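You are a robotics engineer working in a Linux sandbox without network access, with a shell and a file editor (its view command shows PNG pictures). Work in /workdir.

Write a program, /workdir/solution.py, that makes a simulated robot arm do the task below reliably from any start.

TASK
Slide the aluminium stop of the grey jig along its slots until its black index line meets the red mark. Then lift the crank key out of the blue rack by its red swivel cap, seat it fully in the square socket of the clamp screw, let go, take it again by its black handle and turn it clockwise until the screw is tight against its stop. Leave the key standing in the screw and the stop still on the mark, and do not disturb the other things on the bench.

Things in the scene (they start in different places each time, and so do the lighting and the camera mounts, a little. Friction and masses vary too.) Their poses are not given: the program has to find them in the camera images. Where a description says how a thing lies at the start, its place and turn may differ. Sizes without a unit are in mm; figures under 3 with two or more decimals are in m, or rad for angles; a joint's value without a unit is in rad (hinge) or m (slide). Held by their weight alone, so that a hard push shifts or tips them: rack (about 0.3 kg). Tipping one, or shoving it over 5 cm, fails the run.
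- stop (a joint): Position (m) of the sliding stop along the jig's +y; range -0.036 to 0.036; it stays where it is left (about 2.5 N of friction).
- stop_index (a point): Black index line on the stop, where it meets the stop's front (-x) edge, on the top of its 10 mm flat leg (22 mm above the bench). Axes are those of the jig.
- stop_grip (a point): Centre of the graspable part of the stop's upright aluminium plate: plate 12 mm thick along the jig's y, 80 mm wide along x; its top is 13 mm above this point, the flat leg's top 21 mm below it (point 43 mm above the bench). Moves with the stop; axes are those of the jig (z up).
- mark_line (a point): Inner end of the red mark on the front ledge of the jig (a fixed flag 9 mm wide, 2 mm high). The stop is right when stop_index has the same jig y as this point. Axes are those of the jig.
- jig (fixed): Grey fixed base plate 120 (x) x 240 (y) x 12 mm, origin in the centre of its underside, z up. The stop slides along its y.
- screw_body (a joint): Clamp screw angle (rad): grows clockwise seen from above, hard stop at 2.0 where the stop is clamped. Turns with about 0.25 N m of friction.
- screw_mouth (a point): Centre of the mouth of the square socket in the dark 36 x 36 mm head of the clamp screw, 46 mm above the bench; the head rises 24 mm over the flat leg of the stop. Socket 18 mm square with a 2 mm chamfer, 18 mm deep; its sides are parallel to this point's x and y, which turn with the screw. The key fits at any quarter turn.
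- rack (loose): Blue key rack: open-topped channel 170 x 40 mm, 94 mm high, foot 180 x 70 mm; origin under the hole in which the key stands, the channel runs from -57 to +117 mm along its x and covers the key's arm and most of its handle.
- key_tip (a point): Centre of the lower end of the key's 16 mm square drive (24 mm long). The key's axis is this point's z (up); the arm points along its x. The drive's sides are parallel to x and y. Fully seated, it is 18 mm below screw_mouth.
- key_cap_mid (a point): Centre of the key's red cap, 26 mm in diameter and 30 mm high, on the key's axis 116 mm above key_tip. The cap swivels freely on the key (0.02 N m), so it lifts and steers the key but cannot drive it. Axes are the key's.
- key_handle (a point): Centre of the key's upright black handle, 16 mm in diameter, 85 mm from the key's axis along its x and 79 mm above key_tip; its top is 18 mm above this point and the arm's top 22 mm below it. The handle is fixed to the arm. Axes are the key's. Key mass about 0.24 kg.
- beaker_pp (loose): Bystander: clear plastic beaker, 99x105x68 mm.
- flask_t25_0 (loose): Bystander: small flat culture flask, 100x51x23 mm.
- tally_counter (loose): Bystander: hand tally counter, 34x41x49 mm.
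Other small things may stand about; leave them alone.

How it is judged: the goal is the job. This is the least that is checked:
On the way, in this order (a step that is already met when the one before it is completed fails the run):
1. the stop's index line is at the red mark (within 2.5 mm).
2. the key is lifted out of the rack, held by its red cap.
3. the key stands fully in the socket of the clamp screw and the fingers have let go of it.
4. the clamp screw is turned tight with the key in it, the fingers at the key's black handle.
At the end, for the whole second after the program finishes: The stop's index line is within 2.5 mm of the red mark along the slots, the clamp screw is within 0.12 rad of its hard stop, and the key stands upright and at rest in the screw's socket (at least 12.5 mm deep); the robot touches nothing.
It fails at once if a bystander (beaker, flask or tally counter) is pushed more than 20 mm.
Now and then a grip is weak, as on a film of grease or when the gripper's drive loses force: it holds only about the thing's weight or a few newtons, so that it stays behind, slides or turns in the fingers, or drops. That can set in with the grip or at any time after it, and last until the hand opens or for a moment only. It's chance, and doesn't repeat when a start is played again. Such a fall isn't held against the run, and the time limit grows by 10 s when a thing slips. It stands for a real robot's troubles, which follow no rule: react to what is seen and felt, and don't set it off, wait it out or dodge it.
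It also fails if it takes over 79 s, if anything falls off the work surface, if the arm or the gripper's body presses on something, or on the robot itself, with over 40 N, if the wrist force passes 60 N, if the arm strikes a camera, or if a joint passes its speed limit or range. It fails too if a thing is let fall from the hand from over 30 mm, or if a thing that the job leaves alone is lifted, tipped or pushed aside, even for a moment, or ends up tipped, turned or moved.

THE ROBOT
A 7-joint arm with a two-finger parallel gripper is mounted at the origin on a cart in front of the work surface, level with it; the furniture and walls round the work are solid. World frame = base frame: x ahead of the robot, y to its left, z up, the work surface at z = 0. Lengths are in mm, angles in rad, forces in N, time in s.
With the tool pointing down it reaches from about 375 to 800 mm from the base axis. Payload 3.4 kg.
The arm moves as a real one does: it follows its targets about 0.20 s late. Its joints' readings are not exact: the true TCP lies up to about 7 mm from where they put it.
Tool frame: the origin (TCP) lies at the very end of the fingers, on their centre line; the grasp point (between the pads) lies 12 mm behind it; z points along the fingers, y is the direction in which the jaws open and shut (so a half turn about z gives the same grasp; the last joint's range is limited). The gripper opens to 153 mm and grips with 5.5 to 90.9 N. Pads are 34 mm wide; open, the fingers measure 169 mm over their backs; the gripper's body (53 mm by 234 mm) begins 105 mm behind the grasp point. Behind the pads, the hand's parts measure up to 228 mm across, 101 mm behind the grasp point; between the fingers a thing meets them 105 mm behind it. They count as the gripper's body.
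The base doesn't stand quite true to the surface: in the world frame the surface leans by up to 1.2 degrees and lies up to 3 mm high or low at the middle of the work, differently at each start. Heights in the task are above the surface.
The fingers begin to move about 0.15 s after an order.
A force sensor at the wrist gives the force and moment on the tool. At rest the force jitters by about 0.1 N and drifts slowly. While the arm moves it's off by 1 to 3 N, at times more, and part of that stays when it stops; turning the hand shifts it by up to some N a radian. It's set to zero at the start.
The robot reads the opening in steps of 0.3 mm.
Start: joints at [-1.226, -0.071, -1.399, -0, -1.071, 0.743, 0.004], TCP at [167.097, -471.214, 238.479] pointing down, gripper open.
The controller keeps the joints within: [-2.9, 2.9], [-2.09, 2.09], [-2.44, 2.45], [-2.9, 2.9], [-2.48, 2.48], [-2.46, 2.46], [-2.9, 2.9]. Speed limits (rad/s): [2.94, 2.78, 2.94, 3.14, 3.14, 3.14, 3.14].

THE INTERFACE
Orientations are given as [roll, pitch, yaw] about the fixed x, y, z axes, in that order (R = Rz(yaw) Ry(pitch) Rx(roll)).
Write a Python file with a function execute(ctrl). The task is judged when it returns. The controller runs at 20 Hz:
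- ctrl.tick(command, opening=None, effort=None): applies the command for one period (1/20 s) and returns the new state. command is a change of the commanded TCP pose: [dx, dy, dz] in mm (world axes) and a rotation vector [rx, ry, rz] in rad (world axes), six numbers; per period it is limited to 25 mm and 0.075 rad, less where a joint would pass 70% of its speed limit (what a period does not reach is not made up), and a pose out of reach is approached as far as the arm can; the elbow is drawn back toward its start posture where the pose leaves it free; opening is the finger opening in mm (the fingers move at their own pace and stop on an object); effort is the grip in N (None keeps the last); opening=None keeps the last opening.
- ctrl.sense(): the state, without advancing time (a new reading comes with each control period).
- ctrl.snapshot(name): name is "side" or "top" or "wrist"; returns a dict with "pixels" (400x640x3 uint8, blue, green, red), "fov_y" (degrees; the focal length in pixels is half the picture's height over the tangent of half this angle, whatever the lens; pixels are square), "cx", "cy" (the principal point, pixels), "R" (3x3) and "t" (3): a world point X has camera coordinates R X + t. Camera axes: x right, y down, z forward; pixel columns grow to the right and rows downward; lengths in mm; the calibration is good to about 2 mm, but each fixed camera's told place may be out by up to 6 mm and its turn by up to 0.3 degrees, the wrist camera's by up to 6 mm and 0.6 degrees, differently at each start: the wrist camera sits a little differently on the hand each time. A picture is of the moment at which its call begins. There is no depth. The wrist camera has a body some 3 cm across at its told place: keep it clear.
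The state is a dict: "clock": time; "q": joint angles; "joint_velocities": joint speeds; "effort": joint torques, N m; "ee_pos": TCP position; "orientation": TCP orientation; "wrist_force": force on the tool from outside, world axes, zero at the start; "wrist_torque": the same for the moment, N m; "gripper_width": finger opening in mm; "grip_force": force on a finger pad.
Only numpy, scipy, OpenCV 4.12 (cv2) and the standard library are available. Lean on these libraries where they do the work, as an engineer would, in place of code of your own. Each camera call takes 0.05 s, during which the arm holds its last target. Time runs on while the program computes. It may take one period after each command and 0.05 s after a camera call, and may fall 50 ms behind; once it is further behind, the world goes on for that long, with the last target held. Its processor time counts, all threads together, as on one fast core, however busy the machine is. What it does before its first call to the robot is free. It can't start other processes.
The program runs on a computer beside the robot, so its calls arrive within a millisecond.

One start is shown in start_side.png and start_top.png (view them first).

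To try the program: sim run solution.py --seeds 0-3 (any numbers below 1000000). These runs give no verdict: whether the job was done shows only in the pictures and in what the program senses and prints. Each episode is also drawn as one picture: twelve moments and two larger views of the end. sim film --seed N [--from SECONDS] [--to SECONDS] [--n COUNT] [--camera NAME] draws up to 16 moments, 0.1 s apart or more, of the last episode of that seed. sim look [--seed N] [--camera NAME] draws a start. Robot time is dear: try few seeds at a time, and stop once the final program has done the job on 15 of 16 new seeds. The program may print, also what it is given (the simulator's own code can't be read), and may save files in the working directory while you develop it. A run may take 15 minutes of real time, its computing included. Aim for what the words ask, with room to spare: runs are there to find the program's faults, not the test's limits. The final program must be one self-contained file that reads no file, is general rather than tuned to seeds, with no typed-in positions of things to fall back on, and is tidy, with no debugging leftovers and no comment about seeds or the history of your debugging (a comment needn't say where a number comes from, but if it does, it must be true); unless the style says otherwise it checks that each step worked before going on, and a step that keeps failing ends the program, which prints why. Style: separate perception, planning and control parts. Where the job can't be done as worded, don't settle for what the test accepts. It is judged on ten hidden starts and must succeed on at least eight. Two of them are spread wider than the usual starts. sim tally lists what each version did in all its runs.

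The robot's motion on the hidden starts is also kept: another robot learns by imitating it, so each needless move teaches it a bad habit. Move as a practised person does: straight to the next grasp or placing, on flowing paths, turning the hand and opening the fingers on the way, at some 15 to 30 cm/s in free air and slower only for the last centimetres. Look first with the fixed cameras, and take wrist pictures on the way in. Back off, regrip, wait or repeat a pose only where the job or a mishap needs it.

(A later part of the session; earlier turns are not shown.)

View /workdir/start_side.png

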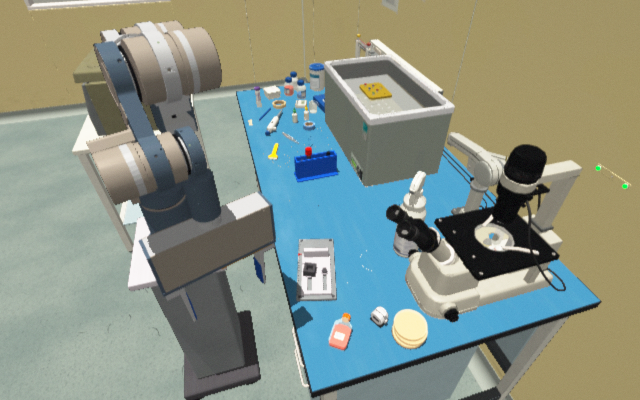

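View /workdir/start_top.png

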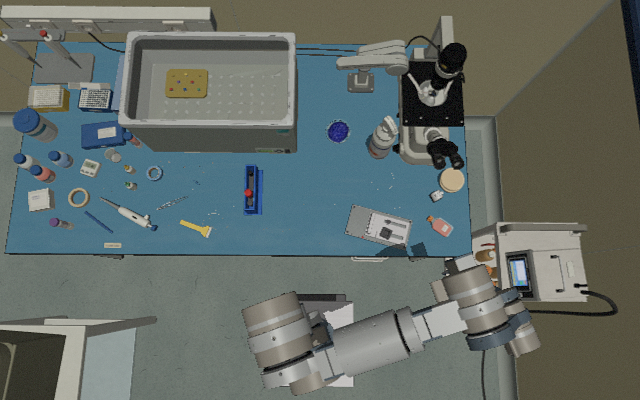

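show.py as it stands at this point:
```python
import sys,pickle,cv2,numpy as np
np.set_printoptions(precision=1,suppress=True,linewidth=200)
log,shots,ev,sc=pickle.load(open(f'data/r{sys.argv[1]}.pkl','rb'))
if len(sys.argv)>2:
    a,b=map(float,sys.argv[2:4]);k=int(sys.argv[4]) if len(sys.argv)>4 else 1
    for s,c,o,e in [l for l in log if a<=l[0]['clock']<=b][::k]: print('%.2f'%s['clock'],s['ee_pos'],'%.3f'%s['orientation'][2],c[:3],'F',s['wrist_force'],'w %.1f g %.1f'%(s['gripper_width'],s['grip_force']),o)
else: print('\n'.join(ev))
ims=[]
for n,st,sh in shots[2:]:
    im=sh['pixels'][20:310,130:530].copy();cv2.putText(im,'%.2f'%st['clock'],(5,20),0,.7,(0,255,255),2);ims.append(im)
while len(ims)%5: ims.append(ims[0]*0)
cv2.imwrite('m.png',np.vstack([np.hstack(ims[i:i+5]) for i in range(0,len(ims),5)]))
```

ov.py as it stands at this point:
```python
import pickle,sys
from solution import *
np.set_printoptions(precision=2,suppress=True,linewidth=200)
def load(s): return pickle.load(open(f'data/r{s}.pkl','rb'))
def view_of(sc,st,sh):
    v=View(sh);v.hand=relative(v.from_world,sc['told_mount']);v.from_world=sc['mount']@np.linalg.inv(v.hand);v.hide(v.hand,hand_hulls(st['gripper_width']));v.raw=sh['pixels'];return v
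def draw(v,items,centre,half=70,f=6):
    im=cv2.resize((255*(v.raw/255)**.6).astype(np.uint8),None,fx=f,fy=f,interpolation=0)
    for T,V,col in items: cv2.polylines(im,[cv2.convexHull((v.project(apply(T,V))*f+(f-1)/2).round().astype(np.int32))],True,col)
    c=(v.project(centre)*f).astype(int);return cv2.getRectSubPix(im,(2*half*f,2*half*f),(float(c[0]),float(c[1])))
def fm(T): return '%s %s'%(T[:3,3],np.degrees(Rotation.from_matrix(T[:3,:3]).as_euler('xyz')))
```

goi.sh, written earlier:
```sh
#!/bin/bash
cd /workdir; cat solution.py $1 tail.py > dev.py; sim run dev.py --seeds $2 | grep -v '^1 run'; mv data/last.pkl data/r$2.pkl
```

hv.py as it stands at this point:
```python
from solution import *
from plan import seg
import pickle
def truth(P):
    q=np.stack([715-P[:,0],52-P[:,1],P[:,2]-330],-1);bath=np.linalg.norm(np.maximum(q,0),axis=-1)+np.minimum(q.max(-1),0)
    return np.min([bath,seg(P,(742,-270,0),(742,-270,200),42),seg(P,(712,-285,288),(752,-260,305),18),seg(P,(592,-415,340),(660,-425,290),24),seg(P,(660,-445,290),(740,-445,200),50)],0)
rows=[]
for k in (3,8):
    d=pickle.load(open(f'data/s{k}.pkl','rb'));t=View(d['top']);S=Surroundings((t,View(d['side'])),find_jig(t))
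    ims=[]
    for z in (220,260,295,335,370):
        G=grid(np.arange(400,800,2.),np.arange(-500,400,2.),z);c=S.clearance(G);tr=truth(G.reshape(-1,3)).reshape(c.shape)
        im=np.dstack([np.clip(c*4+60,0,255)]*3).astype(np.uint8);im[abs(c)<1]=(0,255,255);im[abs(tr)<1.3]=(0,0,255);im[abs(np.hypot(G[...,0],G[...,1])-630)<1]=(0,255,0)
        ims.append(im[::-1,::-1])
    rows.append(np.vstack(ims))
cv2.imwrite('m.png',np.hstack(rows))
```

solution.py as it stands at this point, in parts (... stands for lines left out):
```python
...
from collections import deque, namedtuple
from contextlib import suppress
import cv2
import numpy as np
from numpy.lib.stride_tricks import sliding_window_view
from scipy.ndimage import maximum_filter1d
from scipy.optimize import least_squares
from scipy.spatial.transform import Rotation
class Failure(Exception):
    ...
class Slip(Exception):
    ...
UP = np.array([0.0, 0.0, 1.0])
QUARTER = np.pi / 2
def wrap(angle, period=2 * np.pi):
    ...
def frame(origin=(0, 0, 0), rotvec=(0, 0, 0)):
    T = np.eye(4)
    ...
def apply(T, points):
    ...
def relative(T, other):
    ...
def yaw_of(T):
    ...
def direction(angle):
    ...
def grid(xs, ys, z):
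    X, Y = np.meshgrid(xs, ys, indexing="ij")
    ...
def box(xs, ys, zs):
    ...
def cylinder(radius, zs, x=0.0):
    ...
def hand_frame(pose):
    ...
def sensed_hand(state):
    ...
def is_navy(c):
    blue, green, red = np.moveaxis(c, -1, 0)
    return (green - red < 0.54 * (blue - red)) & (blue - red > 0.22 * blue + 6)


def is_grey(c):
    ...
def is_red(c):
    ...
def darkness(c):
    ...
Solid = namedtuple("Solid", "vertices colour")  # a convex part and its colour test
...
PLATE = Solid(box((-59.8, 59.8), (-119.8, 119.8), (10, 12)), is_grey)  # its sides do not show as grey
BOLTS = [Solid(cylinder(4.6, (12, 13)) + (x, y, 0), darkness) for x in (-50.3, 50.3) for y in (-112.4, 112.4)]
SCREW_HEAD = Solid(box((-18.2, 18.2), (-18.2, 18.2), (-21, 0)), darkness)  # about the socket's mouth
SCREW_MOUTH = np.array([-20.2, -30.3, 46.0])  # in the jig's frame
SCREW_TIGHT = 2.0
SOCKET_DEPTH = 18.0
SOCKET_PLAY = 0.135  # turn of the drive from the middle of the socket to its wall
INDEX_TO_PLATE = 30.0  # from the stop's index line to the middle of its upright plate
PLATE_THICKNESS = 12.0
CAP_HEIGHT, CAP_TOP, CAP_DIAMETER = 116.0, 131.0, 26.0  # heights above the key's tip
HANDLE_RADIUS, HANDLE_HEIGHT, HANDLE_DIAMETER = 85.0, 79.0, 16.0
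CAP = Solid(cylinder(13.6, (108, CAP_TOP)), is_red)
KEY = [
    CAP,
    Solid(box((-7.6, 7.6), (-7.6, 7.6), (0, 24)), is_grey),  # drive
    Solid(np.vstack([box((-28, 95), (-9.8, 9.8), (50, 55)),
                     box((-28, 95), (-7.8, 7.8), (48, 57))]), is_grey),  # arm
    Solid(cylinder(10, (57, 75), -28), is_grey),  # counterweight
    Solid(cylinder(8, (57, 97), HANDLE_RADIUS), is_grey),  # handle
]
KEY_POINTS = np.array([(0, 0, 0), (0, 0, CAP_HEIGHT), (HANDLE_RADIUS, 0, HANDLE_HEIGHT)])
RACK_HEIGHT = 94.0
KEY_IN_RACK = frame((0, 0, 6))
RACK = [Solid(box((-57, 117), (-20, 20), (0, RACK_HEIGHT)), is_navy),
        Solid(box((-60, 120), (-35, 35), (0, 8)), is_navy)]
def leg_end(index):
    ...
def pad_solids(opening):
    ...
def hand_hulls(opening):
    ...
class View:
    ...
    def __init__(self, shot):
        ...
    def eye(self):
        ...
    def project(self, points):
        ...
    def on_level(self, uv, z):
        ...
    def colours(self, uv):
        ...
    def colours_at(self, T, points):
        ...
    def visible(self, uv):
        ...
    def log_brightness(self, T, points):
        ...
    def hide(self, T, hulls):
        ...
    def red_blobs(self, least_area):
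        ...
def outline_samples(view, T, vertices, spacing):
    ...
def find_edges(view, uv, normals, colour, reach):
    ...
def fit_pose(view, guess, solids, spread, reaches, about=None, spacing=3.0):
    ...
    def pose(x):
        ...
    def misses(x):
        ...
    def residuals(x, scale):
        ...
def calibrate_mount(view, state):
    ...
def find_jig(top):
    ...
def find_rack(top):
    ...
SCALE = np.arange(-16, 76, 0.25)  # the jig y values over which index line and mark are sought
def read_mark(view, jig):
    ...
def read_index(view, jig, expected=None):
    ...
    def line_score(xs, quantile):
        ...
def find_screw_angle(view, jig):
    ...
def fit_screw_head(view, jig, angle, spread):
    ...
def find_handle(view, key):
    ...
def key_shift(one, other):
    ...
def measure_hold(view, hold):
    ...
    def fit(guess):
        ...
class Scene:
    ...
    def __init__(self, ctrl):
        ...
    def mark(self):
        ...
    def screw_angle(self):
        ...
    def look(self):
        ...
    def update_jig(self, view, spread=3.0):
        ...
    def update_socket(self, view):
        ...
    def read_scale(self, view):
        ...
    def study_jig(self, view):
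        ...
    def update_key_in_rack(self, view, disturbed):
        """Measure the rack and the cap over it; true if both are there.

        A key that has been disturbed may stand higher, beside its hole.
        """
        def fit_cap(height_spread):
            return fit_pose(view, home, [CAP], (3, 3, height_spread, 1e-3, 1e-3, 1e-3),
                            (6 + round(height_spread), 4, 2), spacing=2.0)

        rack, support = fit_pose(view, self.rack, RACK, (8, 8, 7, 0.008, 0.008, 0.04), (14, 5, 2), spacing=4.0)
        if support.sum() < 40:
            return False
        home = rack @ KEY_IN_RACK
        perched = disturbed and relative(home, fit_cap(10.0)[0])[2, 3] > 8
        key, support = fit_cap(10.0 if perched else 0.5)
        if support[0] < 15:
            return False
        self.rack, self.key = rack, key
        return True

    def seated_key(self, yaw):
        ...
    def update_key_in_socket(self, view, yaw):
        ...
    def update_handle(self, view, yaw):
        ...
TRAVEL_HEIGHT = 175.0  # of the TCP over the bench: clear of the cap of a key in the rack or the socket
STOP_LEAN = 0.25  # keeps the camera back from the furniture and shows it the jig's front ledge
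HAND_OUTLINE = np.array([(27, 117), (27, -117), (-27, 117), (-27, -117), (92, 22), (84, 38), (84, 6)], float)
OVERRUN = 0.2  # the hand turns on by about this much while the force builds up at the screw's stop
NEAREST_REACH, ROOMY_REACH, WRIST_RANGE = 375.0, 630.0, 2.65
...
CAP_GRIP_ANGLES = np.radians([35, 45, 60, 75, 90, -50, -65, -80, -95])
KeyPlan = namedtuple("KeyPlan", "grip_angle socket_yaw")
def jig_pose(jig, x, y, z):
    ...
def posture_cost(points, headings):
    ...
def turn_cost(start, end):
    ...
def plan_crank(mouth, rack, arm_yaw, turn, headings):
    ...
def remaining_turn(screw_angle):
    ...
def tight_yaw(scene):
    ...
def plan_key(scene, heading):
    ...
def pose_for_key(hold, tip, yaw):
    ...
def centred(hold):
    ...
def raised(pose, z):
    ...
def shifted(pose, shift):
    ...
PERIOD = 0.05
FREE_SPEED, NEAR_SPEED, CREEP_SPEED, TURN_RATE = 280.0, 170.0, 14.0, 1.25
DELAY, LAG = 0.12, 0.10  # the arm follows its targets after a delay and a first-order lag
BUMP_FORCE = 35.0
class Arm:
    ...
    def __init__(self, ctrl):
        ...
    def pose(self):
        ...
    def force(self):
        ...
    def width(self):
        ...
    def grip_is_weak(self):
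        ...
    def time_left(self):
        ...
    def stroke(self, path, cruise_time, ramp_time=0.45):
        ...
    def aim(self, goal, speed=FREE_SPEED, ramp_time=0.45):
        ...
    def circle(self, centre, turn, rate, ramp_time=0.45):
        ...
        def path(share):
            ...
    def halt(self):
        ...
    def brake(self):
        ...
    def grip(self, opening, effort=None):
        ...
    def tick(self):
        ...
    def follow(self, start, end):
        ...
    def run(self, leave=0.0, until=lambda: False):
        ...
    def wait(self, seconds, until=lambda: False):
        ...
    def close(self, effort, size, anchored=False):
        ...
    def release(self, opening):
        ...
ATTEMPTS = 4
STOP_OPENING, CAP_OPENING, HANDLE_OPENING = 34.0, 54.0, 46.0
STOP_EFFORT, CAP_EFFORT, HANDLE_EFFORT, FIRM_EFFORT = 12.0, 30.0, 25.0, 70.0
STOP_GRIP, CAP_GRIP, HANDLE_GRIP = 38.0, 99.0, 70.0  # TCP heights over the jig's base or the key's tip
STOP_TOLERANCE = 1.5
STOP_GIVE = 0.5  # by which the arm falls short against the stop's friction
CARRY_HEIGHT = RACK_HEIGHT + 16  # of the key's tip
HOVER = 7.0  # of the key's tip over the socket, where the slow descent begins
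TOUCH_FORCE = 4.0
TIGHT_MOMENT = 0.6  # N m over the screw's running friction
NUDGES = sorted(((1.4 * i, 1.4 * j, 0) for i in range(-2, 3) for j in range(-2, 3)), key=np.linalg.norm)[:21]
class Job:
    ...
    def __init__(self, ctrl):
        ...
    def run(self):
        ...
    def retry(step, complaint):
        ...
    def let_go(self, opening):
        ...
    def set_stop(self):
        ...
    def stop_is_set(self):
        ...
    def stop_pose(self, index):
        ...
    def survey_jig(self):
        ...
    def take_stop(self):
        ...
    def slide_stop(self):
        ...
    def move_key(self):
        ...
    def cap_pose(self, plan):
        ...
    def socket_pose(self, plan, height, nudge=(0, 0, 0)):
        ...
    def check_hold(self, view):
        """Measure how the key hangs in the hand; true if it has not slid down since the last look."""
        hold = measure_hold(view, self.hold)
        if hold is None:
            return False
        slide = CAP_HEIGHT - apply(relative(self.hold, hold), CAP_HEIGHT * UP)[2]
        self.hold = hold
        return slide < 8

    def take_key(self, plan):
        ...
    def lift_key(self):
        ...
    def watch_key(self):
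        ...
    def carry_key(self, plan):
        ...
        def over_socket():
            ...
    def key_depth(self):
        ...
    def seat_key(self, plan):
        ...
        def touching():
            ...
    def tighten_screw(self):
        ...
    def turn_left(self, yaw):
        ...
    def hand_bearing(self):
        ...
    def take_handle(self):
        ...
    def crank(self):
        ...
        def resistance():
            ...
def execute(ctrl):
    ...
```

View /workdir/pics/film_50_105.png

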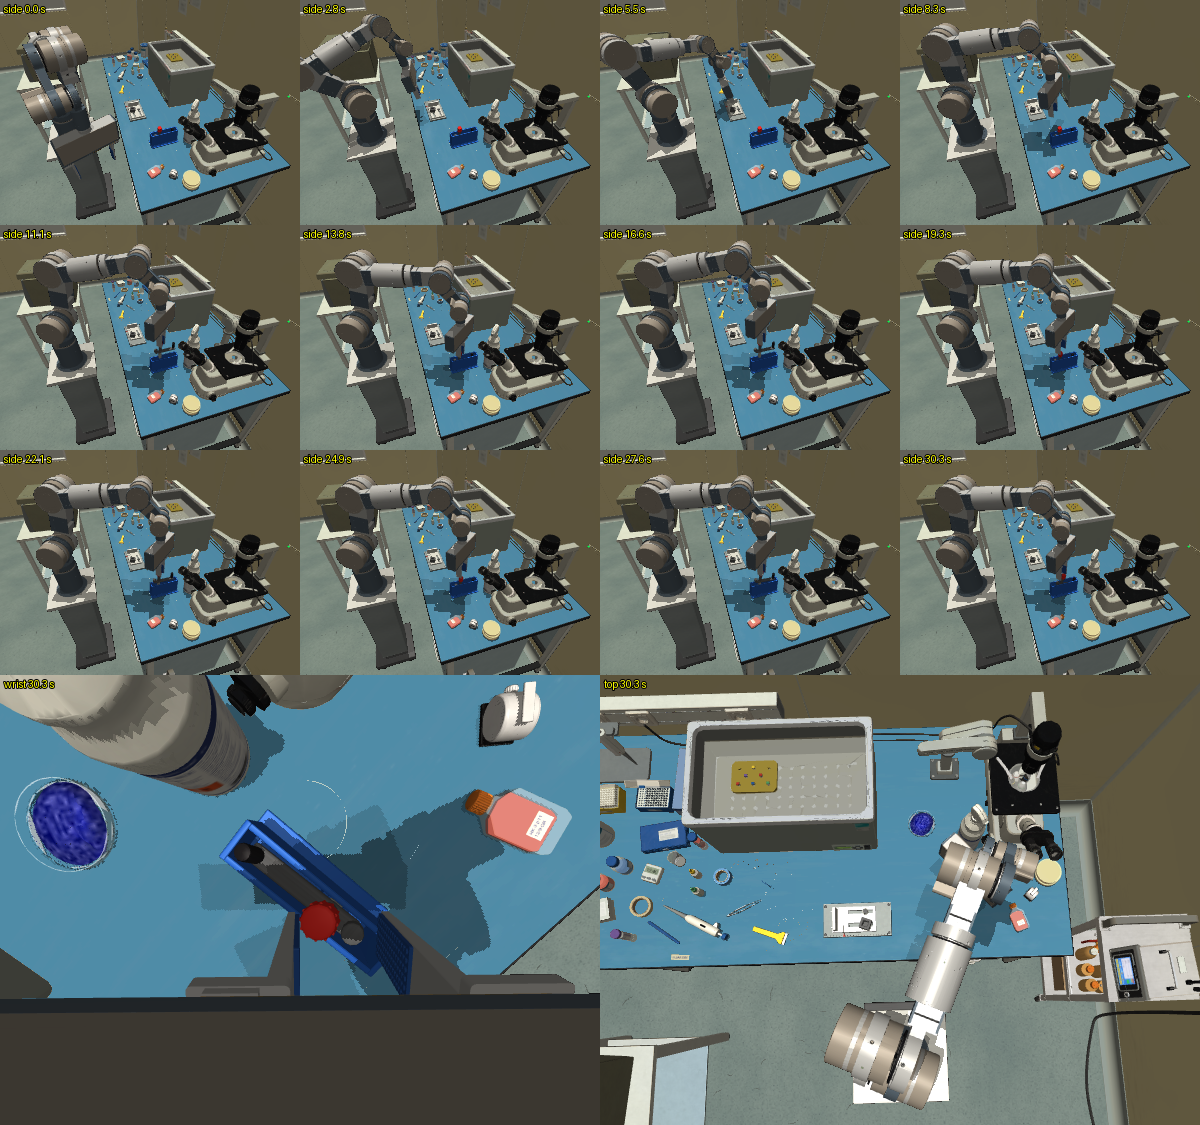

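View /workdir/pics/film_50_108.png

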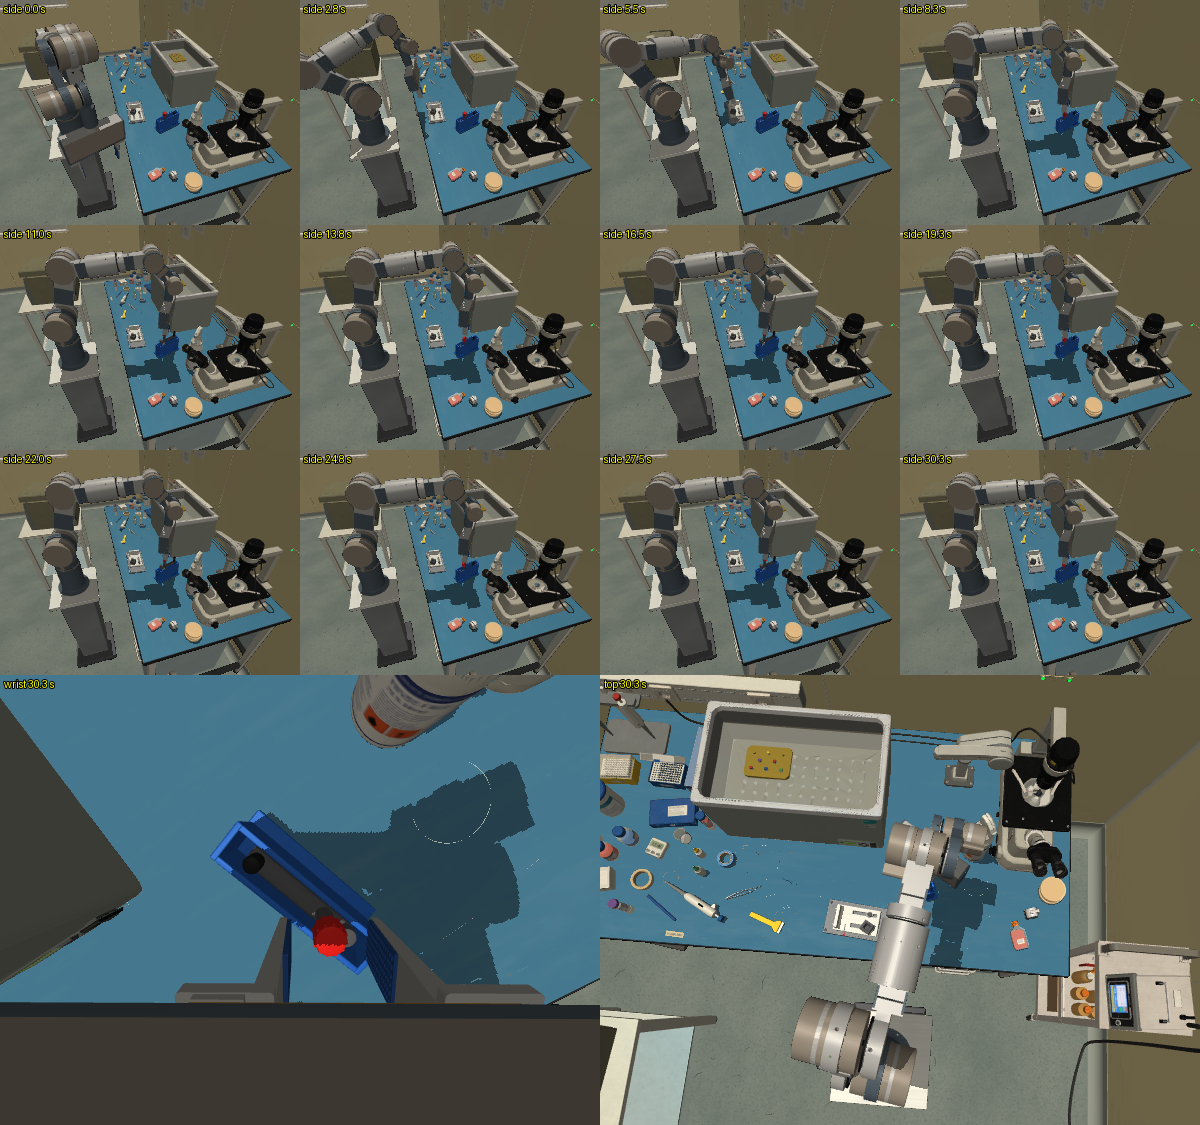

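```bash
cd /workdir && printf '\nATTEMPTS=1\n' > inj0.py; ./goi.sh inj0.py 105; python show.py 105 | grep -v read_ | tail -22; ./goi.sh inj0.py 108;  python show.py 108 | grep -v read_ | tail -22
cat > w.py <<'E'
from ov import *
ims=[]
for s in sys.argv[1:]:
    log,shots,ev,sc=load(s);n,st,sh=shots[-1];v=view_of(sc,st,sh)
    t0=float([e for e in ev if 'take_key' in e][-1].split()[0]);s0=[l[0] for l in log if l[0]['clock']<=t0+.001][-1]
    hold=centred(relative(sensed_hand(s0),sc['key']));T=v.hand@hold
    ims.append(draw(v,[(T,k.vertices,(0,255,0)) for k in KEY],apply(T,(20,0,70)),85,4))
cv2.imwrite('m.png',np.hstack(ims))
E
python w.py 105 108
```

View /workdir/m.png

```text
seed 105: ran (15.09 s, 0.14 s of it while the program computed)
  peaks (forces smoothed over 0.04 s; joint_speed as a share of its limit): {'wrist_N': 13.89, 'joint_speed': 0.36}
  printed:
    Stopped: the key keeps slipping from the fingers
seed 105 drawn, picture: /workdir/pics/film_51_105.png
4.74 take_stop -> None
5.74 slide_stop -> None
6.59 fit_pose -> [462.3 131.9   0.5] [-0.4  1.   0.2] [122  15   3   0   9   8]
6.59 set_stop -> True
6.59 plan_key -> -0.87 -0.36
8.44 fit_pose -> [ 537.3 -220.3   -0.6] [-0.1  0.3  1.7] [48  4]
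8.44 fit_pose -> [ 535.  -218.7    5.4] [-0.1  0.3  1.7] [2]
8.94 fit_pose -> [ 548.9 -233.    -7.1] [-0.7  0.1  2.1] [40 58]
8.94 fit_pose -> [ 538.6 -235.1   -1.1] [-0.7  0.1  2.1] [21]
9.39 fit_pose -> [ 547.9 -233.     5.9] [1.3 0.2 1.7] [35 64]
9.39 fit_pose -> [ 541.1 -232.8   11.4] [1.3 0.2 1.7] [41]
10.24 take_key -> None
11.04 fit_pose -> [ 539.  -233.8   78.8] [0.3 1.3 1.9] [47 11 88  0 20]
11.04 fit_pose -> [ 540.7 -233.6   76.4] [0.1 0.2 1.8] [45  7 87  0 20]
11.04 fit_pose -> [ 539.6 -233.8   77.6] [0.2 0.8 1.8] [48 11 86  0 20]
11.04 fit_pose -> [ 539.2 -233.8   78.2] [0.3 1.1 1.9] [48 11 86  0 20]
11.09 fit_pose -> [ 539.  -233.9   79.4] [0.4 1.4 1.9] [45 11 88  0 20]
11.09 fit_pose -> [ 537.2 -234.4   93.7] [2.1 1.8 1.8] [12  4 85  0 17]
11.09 fit_pose -> [ 538.5 -235.9  102.8] [1.7 1.7 1.8] [ 9  8 71  0  9]
11.09 fit_pose -> [ 538.9 -233.9   78.5] [0.2 1.3 1.9] [48 11 87  0 20]
11.09 measure_hold -> [  -6.1   -1.9 -108. ] [ 0.4  1.6 50.1]
13.79 move_key -> False
seed 108: ran (14.08 s, 0.13 s of it while the program computed)
  peaks (forces smoothed over 0.04 s; joint_speed as a share of its limit): {'wrist_N': 12.52, 'joint_speed': 0.39}
  printed:
    Stopped: the key keeps slipping from the fingers
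seed 108 drawn, picture: /workdir/pics/film_52_108.png
3.73 fit_pose -> [446.6 114.   -1.5] [ 0.3 -0.4 -5.3] [157  37   5   8   5   8]
3.73 fit_pose -> [423.3  85.5  44.2] [  0.4  -0.3 -29.6] [75]
4.58 take_stop -> None
5.63 slide_stop -> None
6.48 fit_pose -> [446.5 113.7  -0.7] [ 0.4 -0.3 -5.3] [118  19   8   0   9   8]
6.48 set_stop -> True
6.48 plan_key -> -0.87 1.05
7.93 fit_pose -> [600.9 -98.7  -1.2] [ 2.6 -0.2 17.7] [44 58]
7.93 fit_pose -> [599.4 -94.4   4.7] [ 2.6 -0.2 17.7] [47]
8.38 fit_pose -> [602.3 -98.2  19.8] [ 3.4 -0.3 18. ] [30 64]
8.38 fit_pose -> [603.7 -95.6  25.7] [ 3.4 -0.3 18. ] [27]
9.28 take_key -> None
10.08 fit_pose -> [ 600.3 -103.3   91. ] [ 2.3  2.2 18.3] [15  9 76  0  1]
10.08 fit_pose -> [ 600.7 -102.5   77.4] [ 0.4  0.5 18.1] [45 11 79  0  0]
10.08 fit_pose -> [ 601.  -102.7   79.5] [ 0.5  0.8 18.1] [43 11 80  0  0]
10.08 fit_pose -> [ 602.4 -102.9   84.4] [ 0.7  1.1 18.2] [37 11 75  0  2]
10.13 fit_pose -> [ 599.9 -104.4   99.2] [ 3.2  2.8 18.7] [14  8 74  0  1]
10.13 fit_pose -> [ 604.7 -106.3  113.4] [ 1.3  0.5 18. ] [10  8 45  0  2]
10.13 fit_pose -> [ 605.7 -107.3  122.3] [ 1.4  0.9 18.1] [11  5 47  0  1]
10.13 fit_pose -> [ 600.7 -102.6   77.5] [ 0.3  0.6 18.1] [45 11 81  0  0]
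10.13 measure_hold -> [  -7.4   -0.5 -121.9] [ 0.3  0.7 50.1]
12.78 move_key -> False
```

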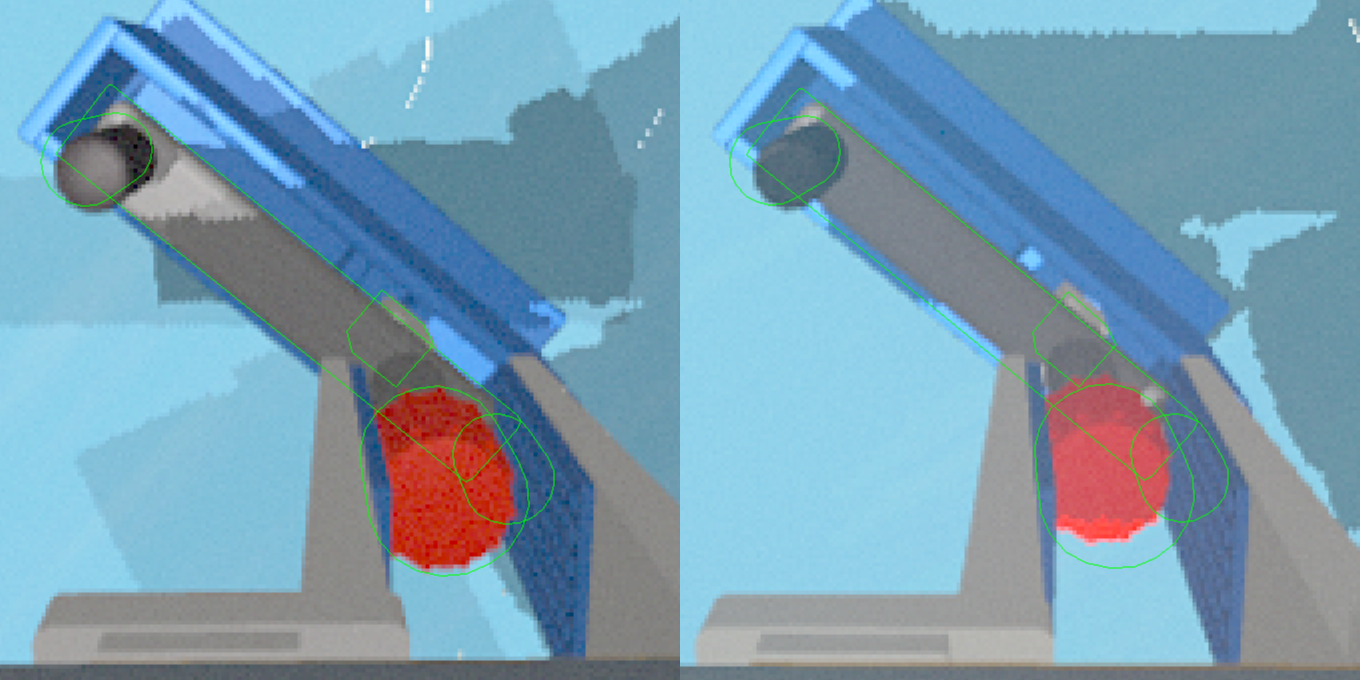

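```bash
cd /workdir && cat > w.py <<'E'
from ov import *
rows=[]
for s in sys.argv[1:]:
    log,shots,ev,sc=load(s);t0=float([e for e in ev if 'take_key' in e][0].split()[0]);t1=float([e for e in ev if 'plan_key' in e][0].split()[0])
    s0=[l[0] for l in log if l[0]['clock']<=t0+.001][-1]
    h=[e for e in ev if 'measure_hold' in e and 'None' not in e][0];hz=float(h.split(']')[0].split()[-1])
    R=find_rack(View(shots[0][2]));print(s,'true rack z',s0['ee_pos'][2]+hz-6,'jig z',sc['jig'][2,3],fm(R))
    ims=[]
    for n,st,sh in [x for x in shots if t1<x[1]['clock']<t0][-2:]:
        v=view_of(sc,st,sh);R0=R
        R,sup=fit_pose(v,R,RACK,(8,8,7,.008,.008,.04),(14,5,2),spacing=4.);print('  ',fm(R),sup)
        v.raw=v.raw.copy();v.raw[is_navy(v.pixels)]=(v.raw[is_navy(v.pixels)]*.5+(0,0,60)).astype(np.uint8)
        ims.append(draw(v,[(R,k.vertices,(0,255,0)) for k in RACK]+[(R0,k.vertices,(0,255,255)) for k in RACK],apply(R,(30,0,60)),105,3))
    rows.append(np.hstack(ims))
cv2.imwrite('m.png',np.vstack(rows))
E
python w.py 105 108
```

View /workdir/m.png

```text
105 true rack z -2.7232328084313195 jig z 0.45876038669467256 [ 545.05 -219.79   -0.4 ] [-0.09 -0.04  1.7 ]
   [ 548.92 -233.     -7.12] [-0.66  0.1   2.07] [40 58]
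   [ 547.86 -233.01    5.9 ] [1.29 0.23 1.73] [35 64]
108 true rack z -2.0550991832100607 jig z -0.6673387241126648 [ 602.55 -104.63   -0.04] [ 0.01 -0.02 18.82]
   [600.95 -98.71  -1.19] [ 2.62 -0.24 17.73] [44 58]
   [602.33 -98.17  19.78] [ 3.37 -0.29 17.97] [30 64]
```

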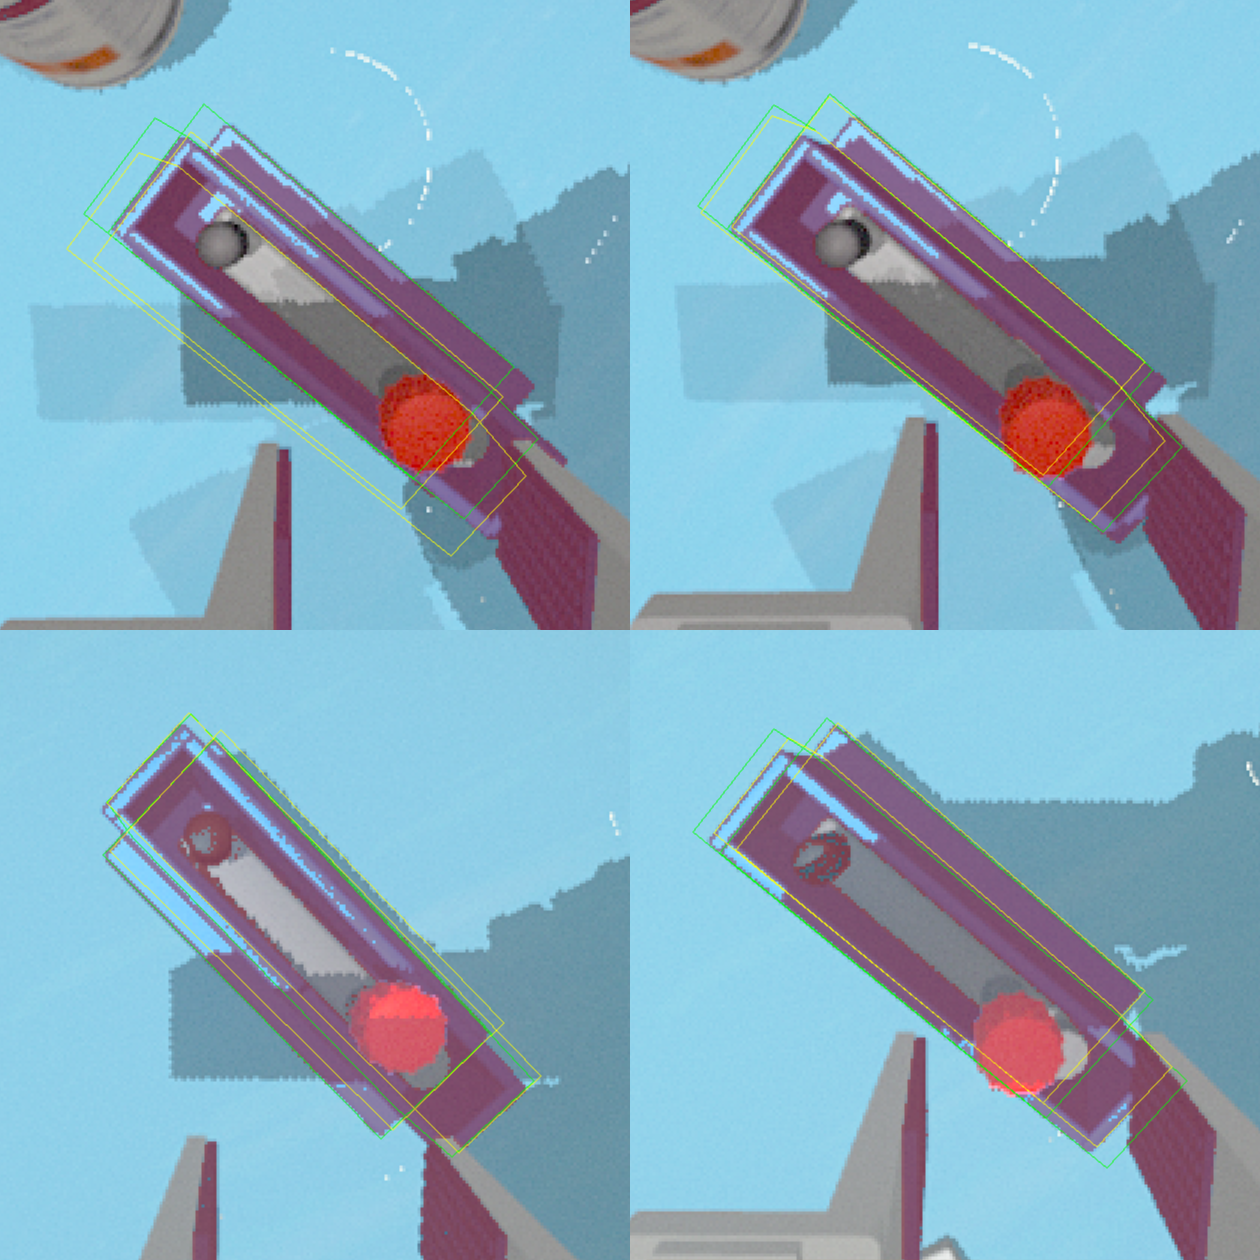

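```bash
cd /workdir && python - <<'E'
from ov import *
for s in (0,1,2,3,4,5,6,7,8,9,10,11,105,108):
  try:
    log,shots,ev,sc=load(s);t0=float([e for e in ev if 'take_key' in e][0].split()[0]);t1=float([e for e in ev if 'plan_key' in e][0].split()[0])
    s0=[l[0] for l in log if l[0]['clock']<=t0+.001][-1]
    h=[e for e in ev if 'measure_hold' in e and 'None' not in e][0];hz=float(h.split(']')[0].split()[-1])
    print(s,'rack-jig z %.1f'%(s0['ee_pos'][2]+hz-6-sc['jig'][2,3]),'jig',fm(sc['jig']),sc['rack'][:3,3])
  except Exception as e: print(s,repr(e))
for s in (105,108):
    log,shots,ev,sc=load(s);t0=float([e for e in ev if 'take_key' in e][0].split()[0])
    px=[x for x in shots if x[1]['clock']<t0][-2][2]['pixels'][60:300,180:420].reshape(-1,3).astype(np.float32)
    px=px[(px[:,0]>150)&(px[:,0]>px[:,2]+40)]
    _,l,c=cv2.kmeans(px,10,None,(3,20,.5),3,cv2.KMEANS_PP_CENTERS)
    for i,x in enumerate(c): print(s,x,(l==i).sum(),round((x[1]-x[2])/(x[0]-x[2]),2))
E
```

```text
0 rack-jig z 69.5 jig [493.6  172.36   2.81] [ -0.14   0.58 -16.77] [521.58 -64.29  -1.83]
1 rack-jig z 72.1 jig [ 544.78 -114.49   -3.06] [ 0.66  1.36 15.32] [511.72  84.42  -3.95]
2 rack-jig z 67.1 jig [532.52 243.12  -0.46] [ -0.09   0.77 -14.24] [ 548.3  -188.97   -7.31]
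3 rack-jig z 76.1 jig [ 542.61 -248.66   -7.18] [ 0.59 -0.45  2.69] [531.1  104.43  -5.92]
4 rack-jig z 76.9 jig [607.09  93.78  -3.55] [ -1.12   1.17 -14.5 ] [ 507.54 -253.74    1.05]
5 rack-jig z 83.5 jig [ 559.05 -247.37   -9.24] [ 1.28  0.74 -7.52] [494.97 253.15   0.03]
6 rack-jig z 75.1 jig [617.67 125.81  -3.33] [ 0.16  1.05 -4.48] [543.05 -61.05  -1.44]
7 rack-jig z 5.7 jig [ 578.62 -240.02   -6.24] [ 1.38  0.5  -9.62] [455.84 153.34  -0.24]
8 rack-jig z 1.5 jig [628.84  99.71  -6.43] [0.1  0.98 9.75] [ 517.71 -133.72   -3.6 ]
9 rack-jig z 69.5 jig [ 431.93 -219.72   -2.55] [-0.04  1.22  9.38] [434.28  65.9   -4.36]
10 rack-jig z 71.4 jig [517.06 187.59  -0.62] [  0.05   1.51 -12.32] [ 425.44 -285.16   -2.69]
11 rack-jig z 1.9 jig [598.85  97.73  -8.97] [ -0.45   0.56 -16.27] [ 408.42 -113.05   -7.79]
105 rack-jig z -3.2 jig [462.32 131.86   0.46] [-0.36  1.    0.21] [ 547.86 -233.01    5.9 ]
108 rack-jig z -1.4 jig [446.47 113.75  -0.67] [ 0.44 -0.3  -5.29] [602.33 -98.17  19.78]
105 [222.26 182.99  93.8 ] 13254 0.69
105 [197.93 161.78  85.26] 8123 0.68
105 [197.74 106.45  48.21] 547 0.39
105 [237.73 127.73  47.49] 488 0.42
105 [224.44 186.38  98.52] 13016 0.7
105 [168.03 137.67  77.91] 368 0.66
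105 [254.93 188.51  97.35] 462 0.58
105 [170.01  85.55  30.86] 218 0.39
105 [252.21 157.57  70.68] 484 0.48
105 [229.37 217.56 172.81] 43 0.79
108 [219.47 183.59 101.89] 8061 0.69
108 [172.42  96.98  43.75] 1024 0.41
108 [253.11 163.08  66.06] 740 0.52
108 [215.46 177.67  94.51] 10005 0.69
108 [184.12 152.53  88.55] 482 0.67
108 [254.3  181.75  82.8 ] 793 0.58
108 [208.68 109.36  40.77] 197 0.41
108 [160.97  88.72  40.61] 1059 0.4
108 [218.58 181.02  97.47] 18479 0.69
108 [240.12 139.5   54.06] 388 0.46
```

```bash
cd /workdir && python - <<'E'
s=open('solution.py').read()
def rep(a,b):
    global s
    assert s.count(a)==1,a
    s=s.replace(a,b)
rep('''    return (green - red < 0.54 * (blue - red)) & (blue - red > 0.22 * blue + 6)''',
'''    limit = np.where(blue > 245, 0.63, 0.54)  # bright light saturates the blue channel
    return (green - red < limit * (blue - red)) & (blue - red > 0.22 * blue + 6)''')
rep('''        rack, support = fit_pose(view, self.rack, RACK, (8, 8, 7, 0.008, 0.008, 0.04), (14, 5, 2), spacing=4.0)
        if support.sum() < 40:
''','''        level = self.jig[2, 3]  # of the bench
        feet = [view.on_level(blob, level + CAP_TOP - 5) * (1, 1, 0) + level * UP for blob in view.red_blobs(150)]
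        feet = [foot for foot in feet if np.linalg.norm(foot - self.rack[:3, 3]) < 35]
        if not feet:
            return False
        rack, support = fit_pose(view, frame(feet[0], yaw_of(self.rack) * UP), RACK,
                                 (1.5, 1.5, 1, 0.003, 0.003, 0.03), (6, 3, 2), spacing=4.0)
        if support.sum() < 40:
''')
rep('''true if it has not slid down since the last look."""''','''true if its cap is still well between the pads."""''')
rep('''        slide = CAP_HEIGHT - apply(relative(self.hold, hold), CAP_HEIGHT * UP)[2]
        self.hold = hold
        return slide < 8
''','''        self.hold = hold
        return apply(hold, CAP_TOP * UP)[2] > 20
''')
open('solution.py','w').write(s)
E
cat > w.py <<'E'
from ov import *
ims=[]
for s in sys.argv[1:]:
    log,shots,ev,sc=load(s);t0=float([e for e in ev if 'take_key' in e][0].split()[0]);t1=float([e for e in ev if 'plan_key' in e][0].split()[0])
    S=Scene.__new__(Scene);S.jig=sc['jig'];S.rack=find_rack(View(shots[0][2]));print(s,'jig z %.1f'%S.jig[2,3],fm(S.rack))
    for n,st,sh in [x for x in shots if t1<x[1]['clock']<t0]:
        v=view_of(sc,st,sh);ok=S.update_key_in_rack(v,False);print('   ',ok,fm(S.rack),relative(S.rack,S.key)[:3,3] if ok else '')
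    ims.append(draw(v,[(S.rack,k.vertices,(0,255,0)) for k in RACK]+[(S.key,CAP.vertices,(0,255,255))],apply(S.rack,(30,0,60)),100,2))
while len(ims)%4: ims.append(ims[0]*0)
cv2.imwrite('m.png',np.vstack([np.hstack(ims[i:i+4]) for i in range(0,len(ims),4)]))
E
python w.py 105 108 0 1 2 3 4 5 6 7 8 9 10 11; python - <<'E'
from ov import *
for k in range(16):
    d=pickle.load(open(f'data/s{k}.pkl','rb'));m=calibrate_mount(View(d['wrist']),d['state']);import keep_radial as K
    print(k,(m-K.calibrate_mount(K.View(d['wrist']),d['state']))[:3,3],(find_rack(View(d['top']))-K.find_rack(K.View(d['top'])))[:3,3])
E
```

View /workdir/m.png

```text
105 jig z 0.5 [ 545.05 -219.79   -0.4 ] [-0.09 -0.04  1.7 ]
    True [ 537.92 -235.37    0.1 ] [-0.21  0.08  1.62] [1.31 0.17 5.66]
    True [ 538.17 -233.41   -1.97] [-0.14  0.12  2.12] [ 0.47 -0.85  5.72]
    True [ 537.78 -233.18    0.12] [0.64 0.1  1.95] [ 1.55 -0.09  5.6 ]
108 jig z -0.7 [ 602.55 -104.63   -0.04] [ 0.01 -0.02 18.82]
    True [600.74 -98.92  -1.48] [ 0.27 -0.04 17.83] [-0.35 -0.23  5.81]
    True [600.52 -98.47  -1.12] [ 0.33  0.   18.06] [-0.34 -0.67  5.77]
0 jig z 2.8 [530.18 -63.74   0.18] [ 0.14 -0.03 10.47]
    True [522.08 -64.46   0.57] [-0.1   0.09 10.52] [ 2.11 -0.24  5.95]
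    True [521.7  -64.07   1.41] [-0.02  0.07 10.44] [ 2.28 -0.38  5.54]
    False [521.7  -64.07   1.41] [-0.02  0.07 10.44] 
1 jig z -3.1 [510.52  97.07  -0.01] [-0.19 -0.02 -4.65]
    True [512.9   85.02  -4.25] [ 0.13  0.08 -4.09] [ 1.05 -0.27  5.74]
    True [513.16  84.26  -3.57] [ 0.04  0.08 -3.78] [1.84 0.58 5.62]
    False [513.16  84.26  -3.57] [ 0.04  0.08 -3.78] 
2 jig z -0.5 [ 560.23 -185.65   -0.19] [  0.04  -0.02 -20.55]
    False [ 560.23 -185.65   -0.19] [  0.04  -0.02 -20.55] 
    True [ 548.75 -188.85   -2.67] [ -0.12   0.09 -20.33] [ 2.56 -0.4   5.58]
    True [ 548.45 -188.67   -2.52] [ -0.15   0.1  -20.36] [ 2.7  -0.58  5.53]
    False [ 548.45 -188.67   -2.52] [ -0.15   0.1  -20.36] 
3 jig z -7.2 [534.76 100.87  -0.39] [  0.09  -0.04 -15.42]
    True [530.58 104.97  -6.66] [  0.17   0.05 -15.78] [-0.66 -0.04  5.77]
    True [530.94 104.13  -5.71] [  0.14  -0.08 -15.85] [-0.44  0.43  5.77]
    False [530.94 104.13  -5.71] [  0.14  -0.08 -15.85] 
4 jig z -3.5 [ 505.83 -251.25   -0.2 ] [  0.19  -0.04 -14.85]
    True [ 510.29 -256.69   -3.46] [ -0.03   0.09 -14.27] [0.37 2.2  5.88]
    True [ 509.48 -254.64   -2.18] [ -0.09   0.14 -14.77] [1.34 1.13 5.81]
    False [ 509.48 -254.64   -2.18] [ -0.09   0.14 -14.77] 
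5 jig z -9.2 [498.24 257.65  -0.17] [  0.2   -0.05 -21.22]
    True [493.5  254.48  -5.75] [  0.66  -0.08 -20.87] [2.61 0.53 5.86]
    True [496.65 251.75  -5.13] [  0.41   0.16 -20.92] [-1.07  0.42  5.87]
    False [496.65 251.75  -5.13] [  0.41   0.16 -20.92] 
6 jig z -3.3 [550.06 -59.33  -0.29] [ 0.05 -0.01 -7.7 ]
    True [544.55 -61.59  -3.03] [-0.11  0.23 -7.59] [1.5  0.87 5.77]
    True [544.77 -61.44  -3.41] [-0.17  0.19 -7.68] [1.37 0.62 5.76]
    False [544.77 -61.44  -3.41] [-0.17  0.19 -7.68] 
7 jig z -6.2 [462.61 160.15  -0.1 ] [-0.14 -0.03 14.56]
    True [455.26 154.37  -1.36] [ 0.61  0.02 14.68] [-0.1   0.06  5.77]
    True [456.06 153.04  -1.42] [ 0.31  0.02 14.55] [-0.31  0.31  5.81]
8 jig z -6.4 [ 522.98 -130.63   -0.18] [-0.01 -0.03 -6.26]
    True [ 519.62 -136.48   -6.53] [-0.06  0.11 -5.36] [0.33 1.35 5.92]
    True [ 519.03 -134.     -5.05] [-0.14  0.18 -5.78] [1.06 0.6  5.67]
9 jig z -2.5 [444.87  71.85  -0.31] [ 0.   -0.03 18.91]
    True [434.84  69.01  -4.64] [ 0.08  0.14 19.23] [ 1.52 -0.21  5.59]
    True [435.37  66.54  -3.87] [-0.34  0.16 19.22] [ 1.64 -0.01  5.59]
    False [435.37  66.54  -3.87] [-0.34  0.16 19.22] 
10 jig z -0.6 [ 430.26 -278.5    -0.38] [-0.17 -0.04 16.02]
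    True [ 426.6  -285.2    -1.45] [ 0.05  0.03 15.67] [ 2.07 -0.45  5.73]
    True [ 426.1  -284.99   -0.48] [ 0.25  0.06 15.78] [ 2.48 -0.28  5.53]
    False [ 426.1  -284.99   -0.48] [ 0.25  0.06 15.78] 
11 jig z -9.0 [ 402.4  -112.73   -0.21] [ -0.03  -0.03 -16.83]
    True [ 406.24 -115.88   -4.63] [ -0.12  -0.03 -17.71] [0.52 0.88 5.69]
    True [ 409.01 -113.27   -7.78] [ -0.07   0.03 -17.05] [-0.38 -0.39  5.68]
0 [0. 0. 0.] [0. 0. 0.]
1 [0. 0. 0.] [0. 0. 0.]
2 [0. 0. 0.] [0. 0. 0.]
3 [0. 0. 0.] [0. 0. 0.]
4 [0. 0. 0.] [0. 0. 0.]
5 [0. 0. 0.] [0. 0. 0.]
6 [0. 0. 0.] [0. 0. 0.]
7 [0. 0. 0.] [0. 0. 0.]
8 [0. 0. 0.] [0. 0. 0.]
9 [0. 0. 0.] [0. 0. 0.]
10 [0. 0. 0.] [0. 0. 0.]
11 [0. 0. 0.] [0. 0. 0.]
12 [0. 0. 0.] [0. 0. 0.]
13 [0. 0. 0.] [0. 0. 0.]
14 [0. 0. 0.] [0. 0. 0.]
15 [0. 0. 0.] [0. 0. 0.]
```

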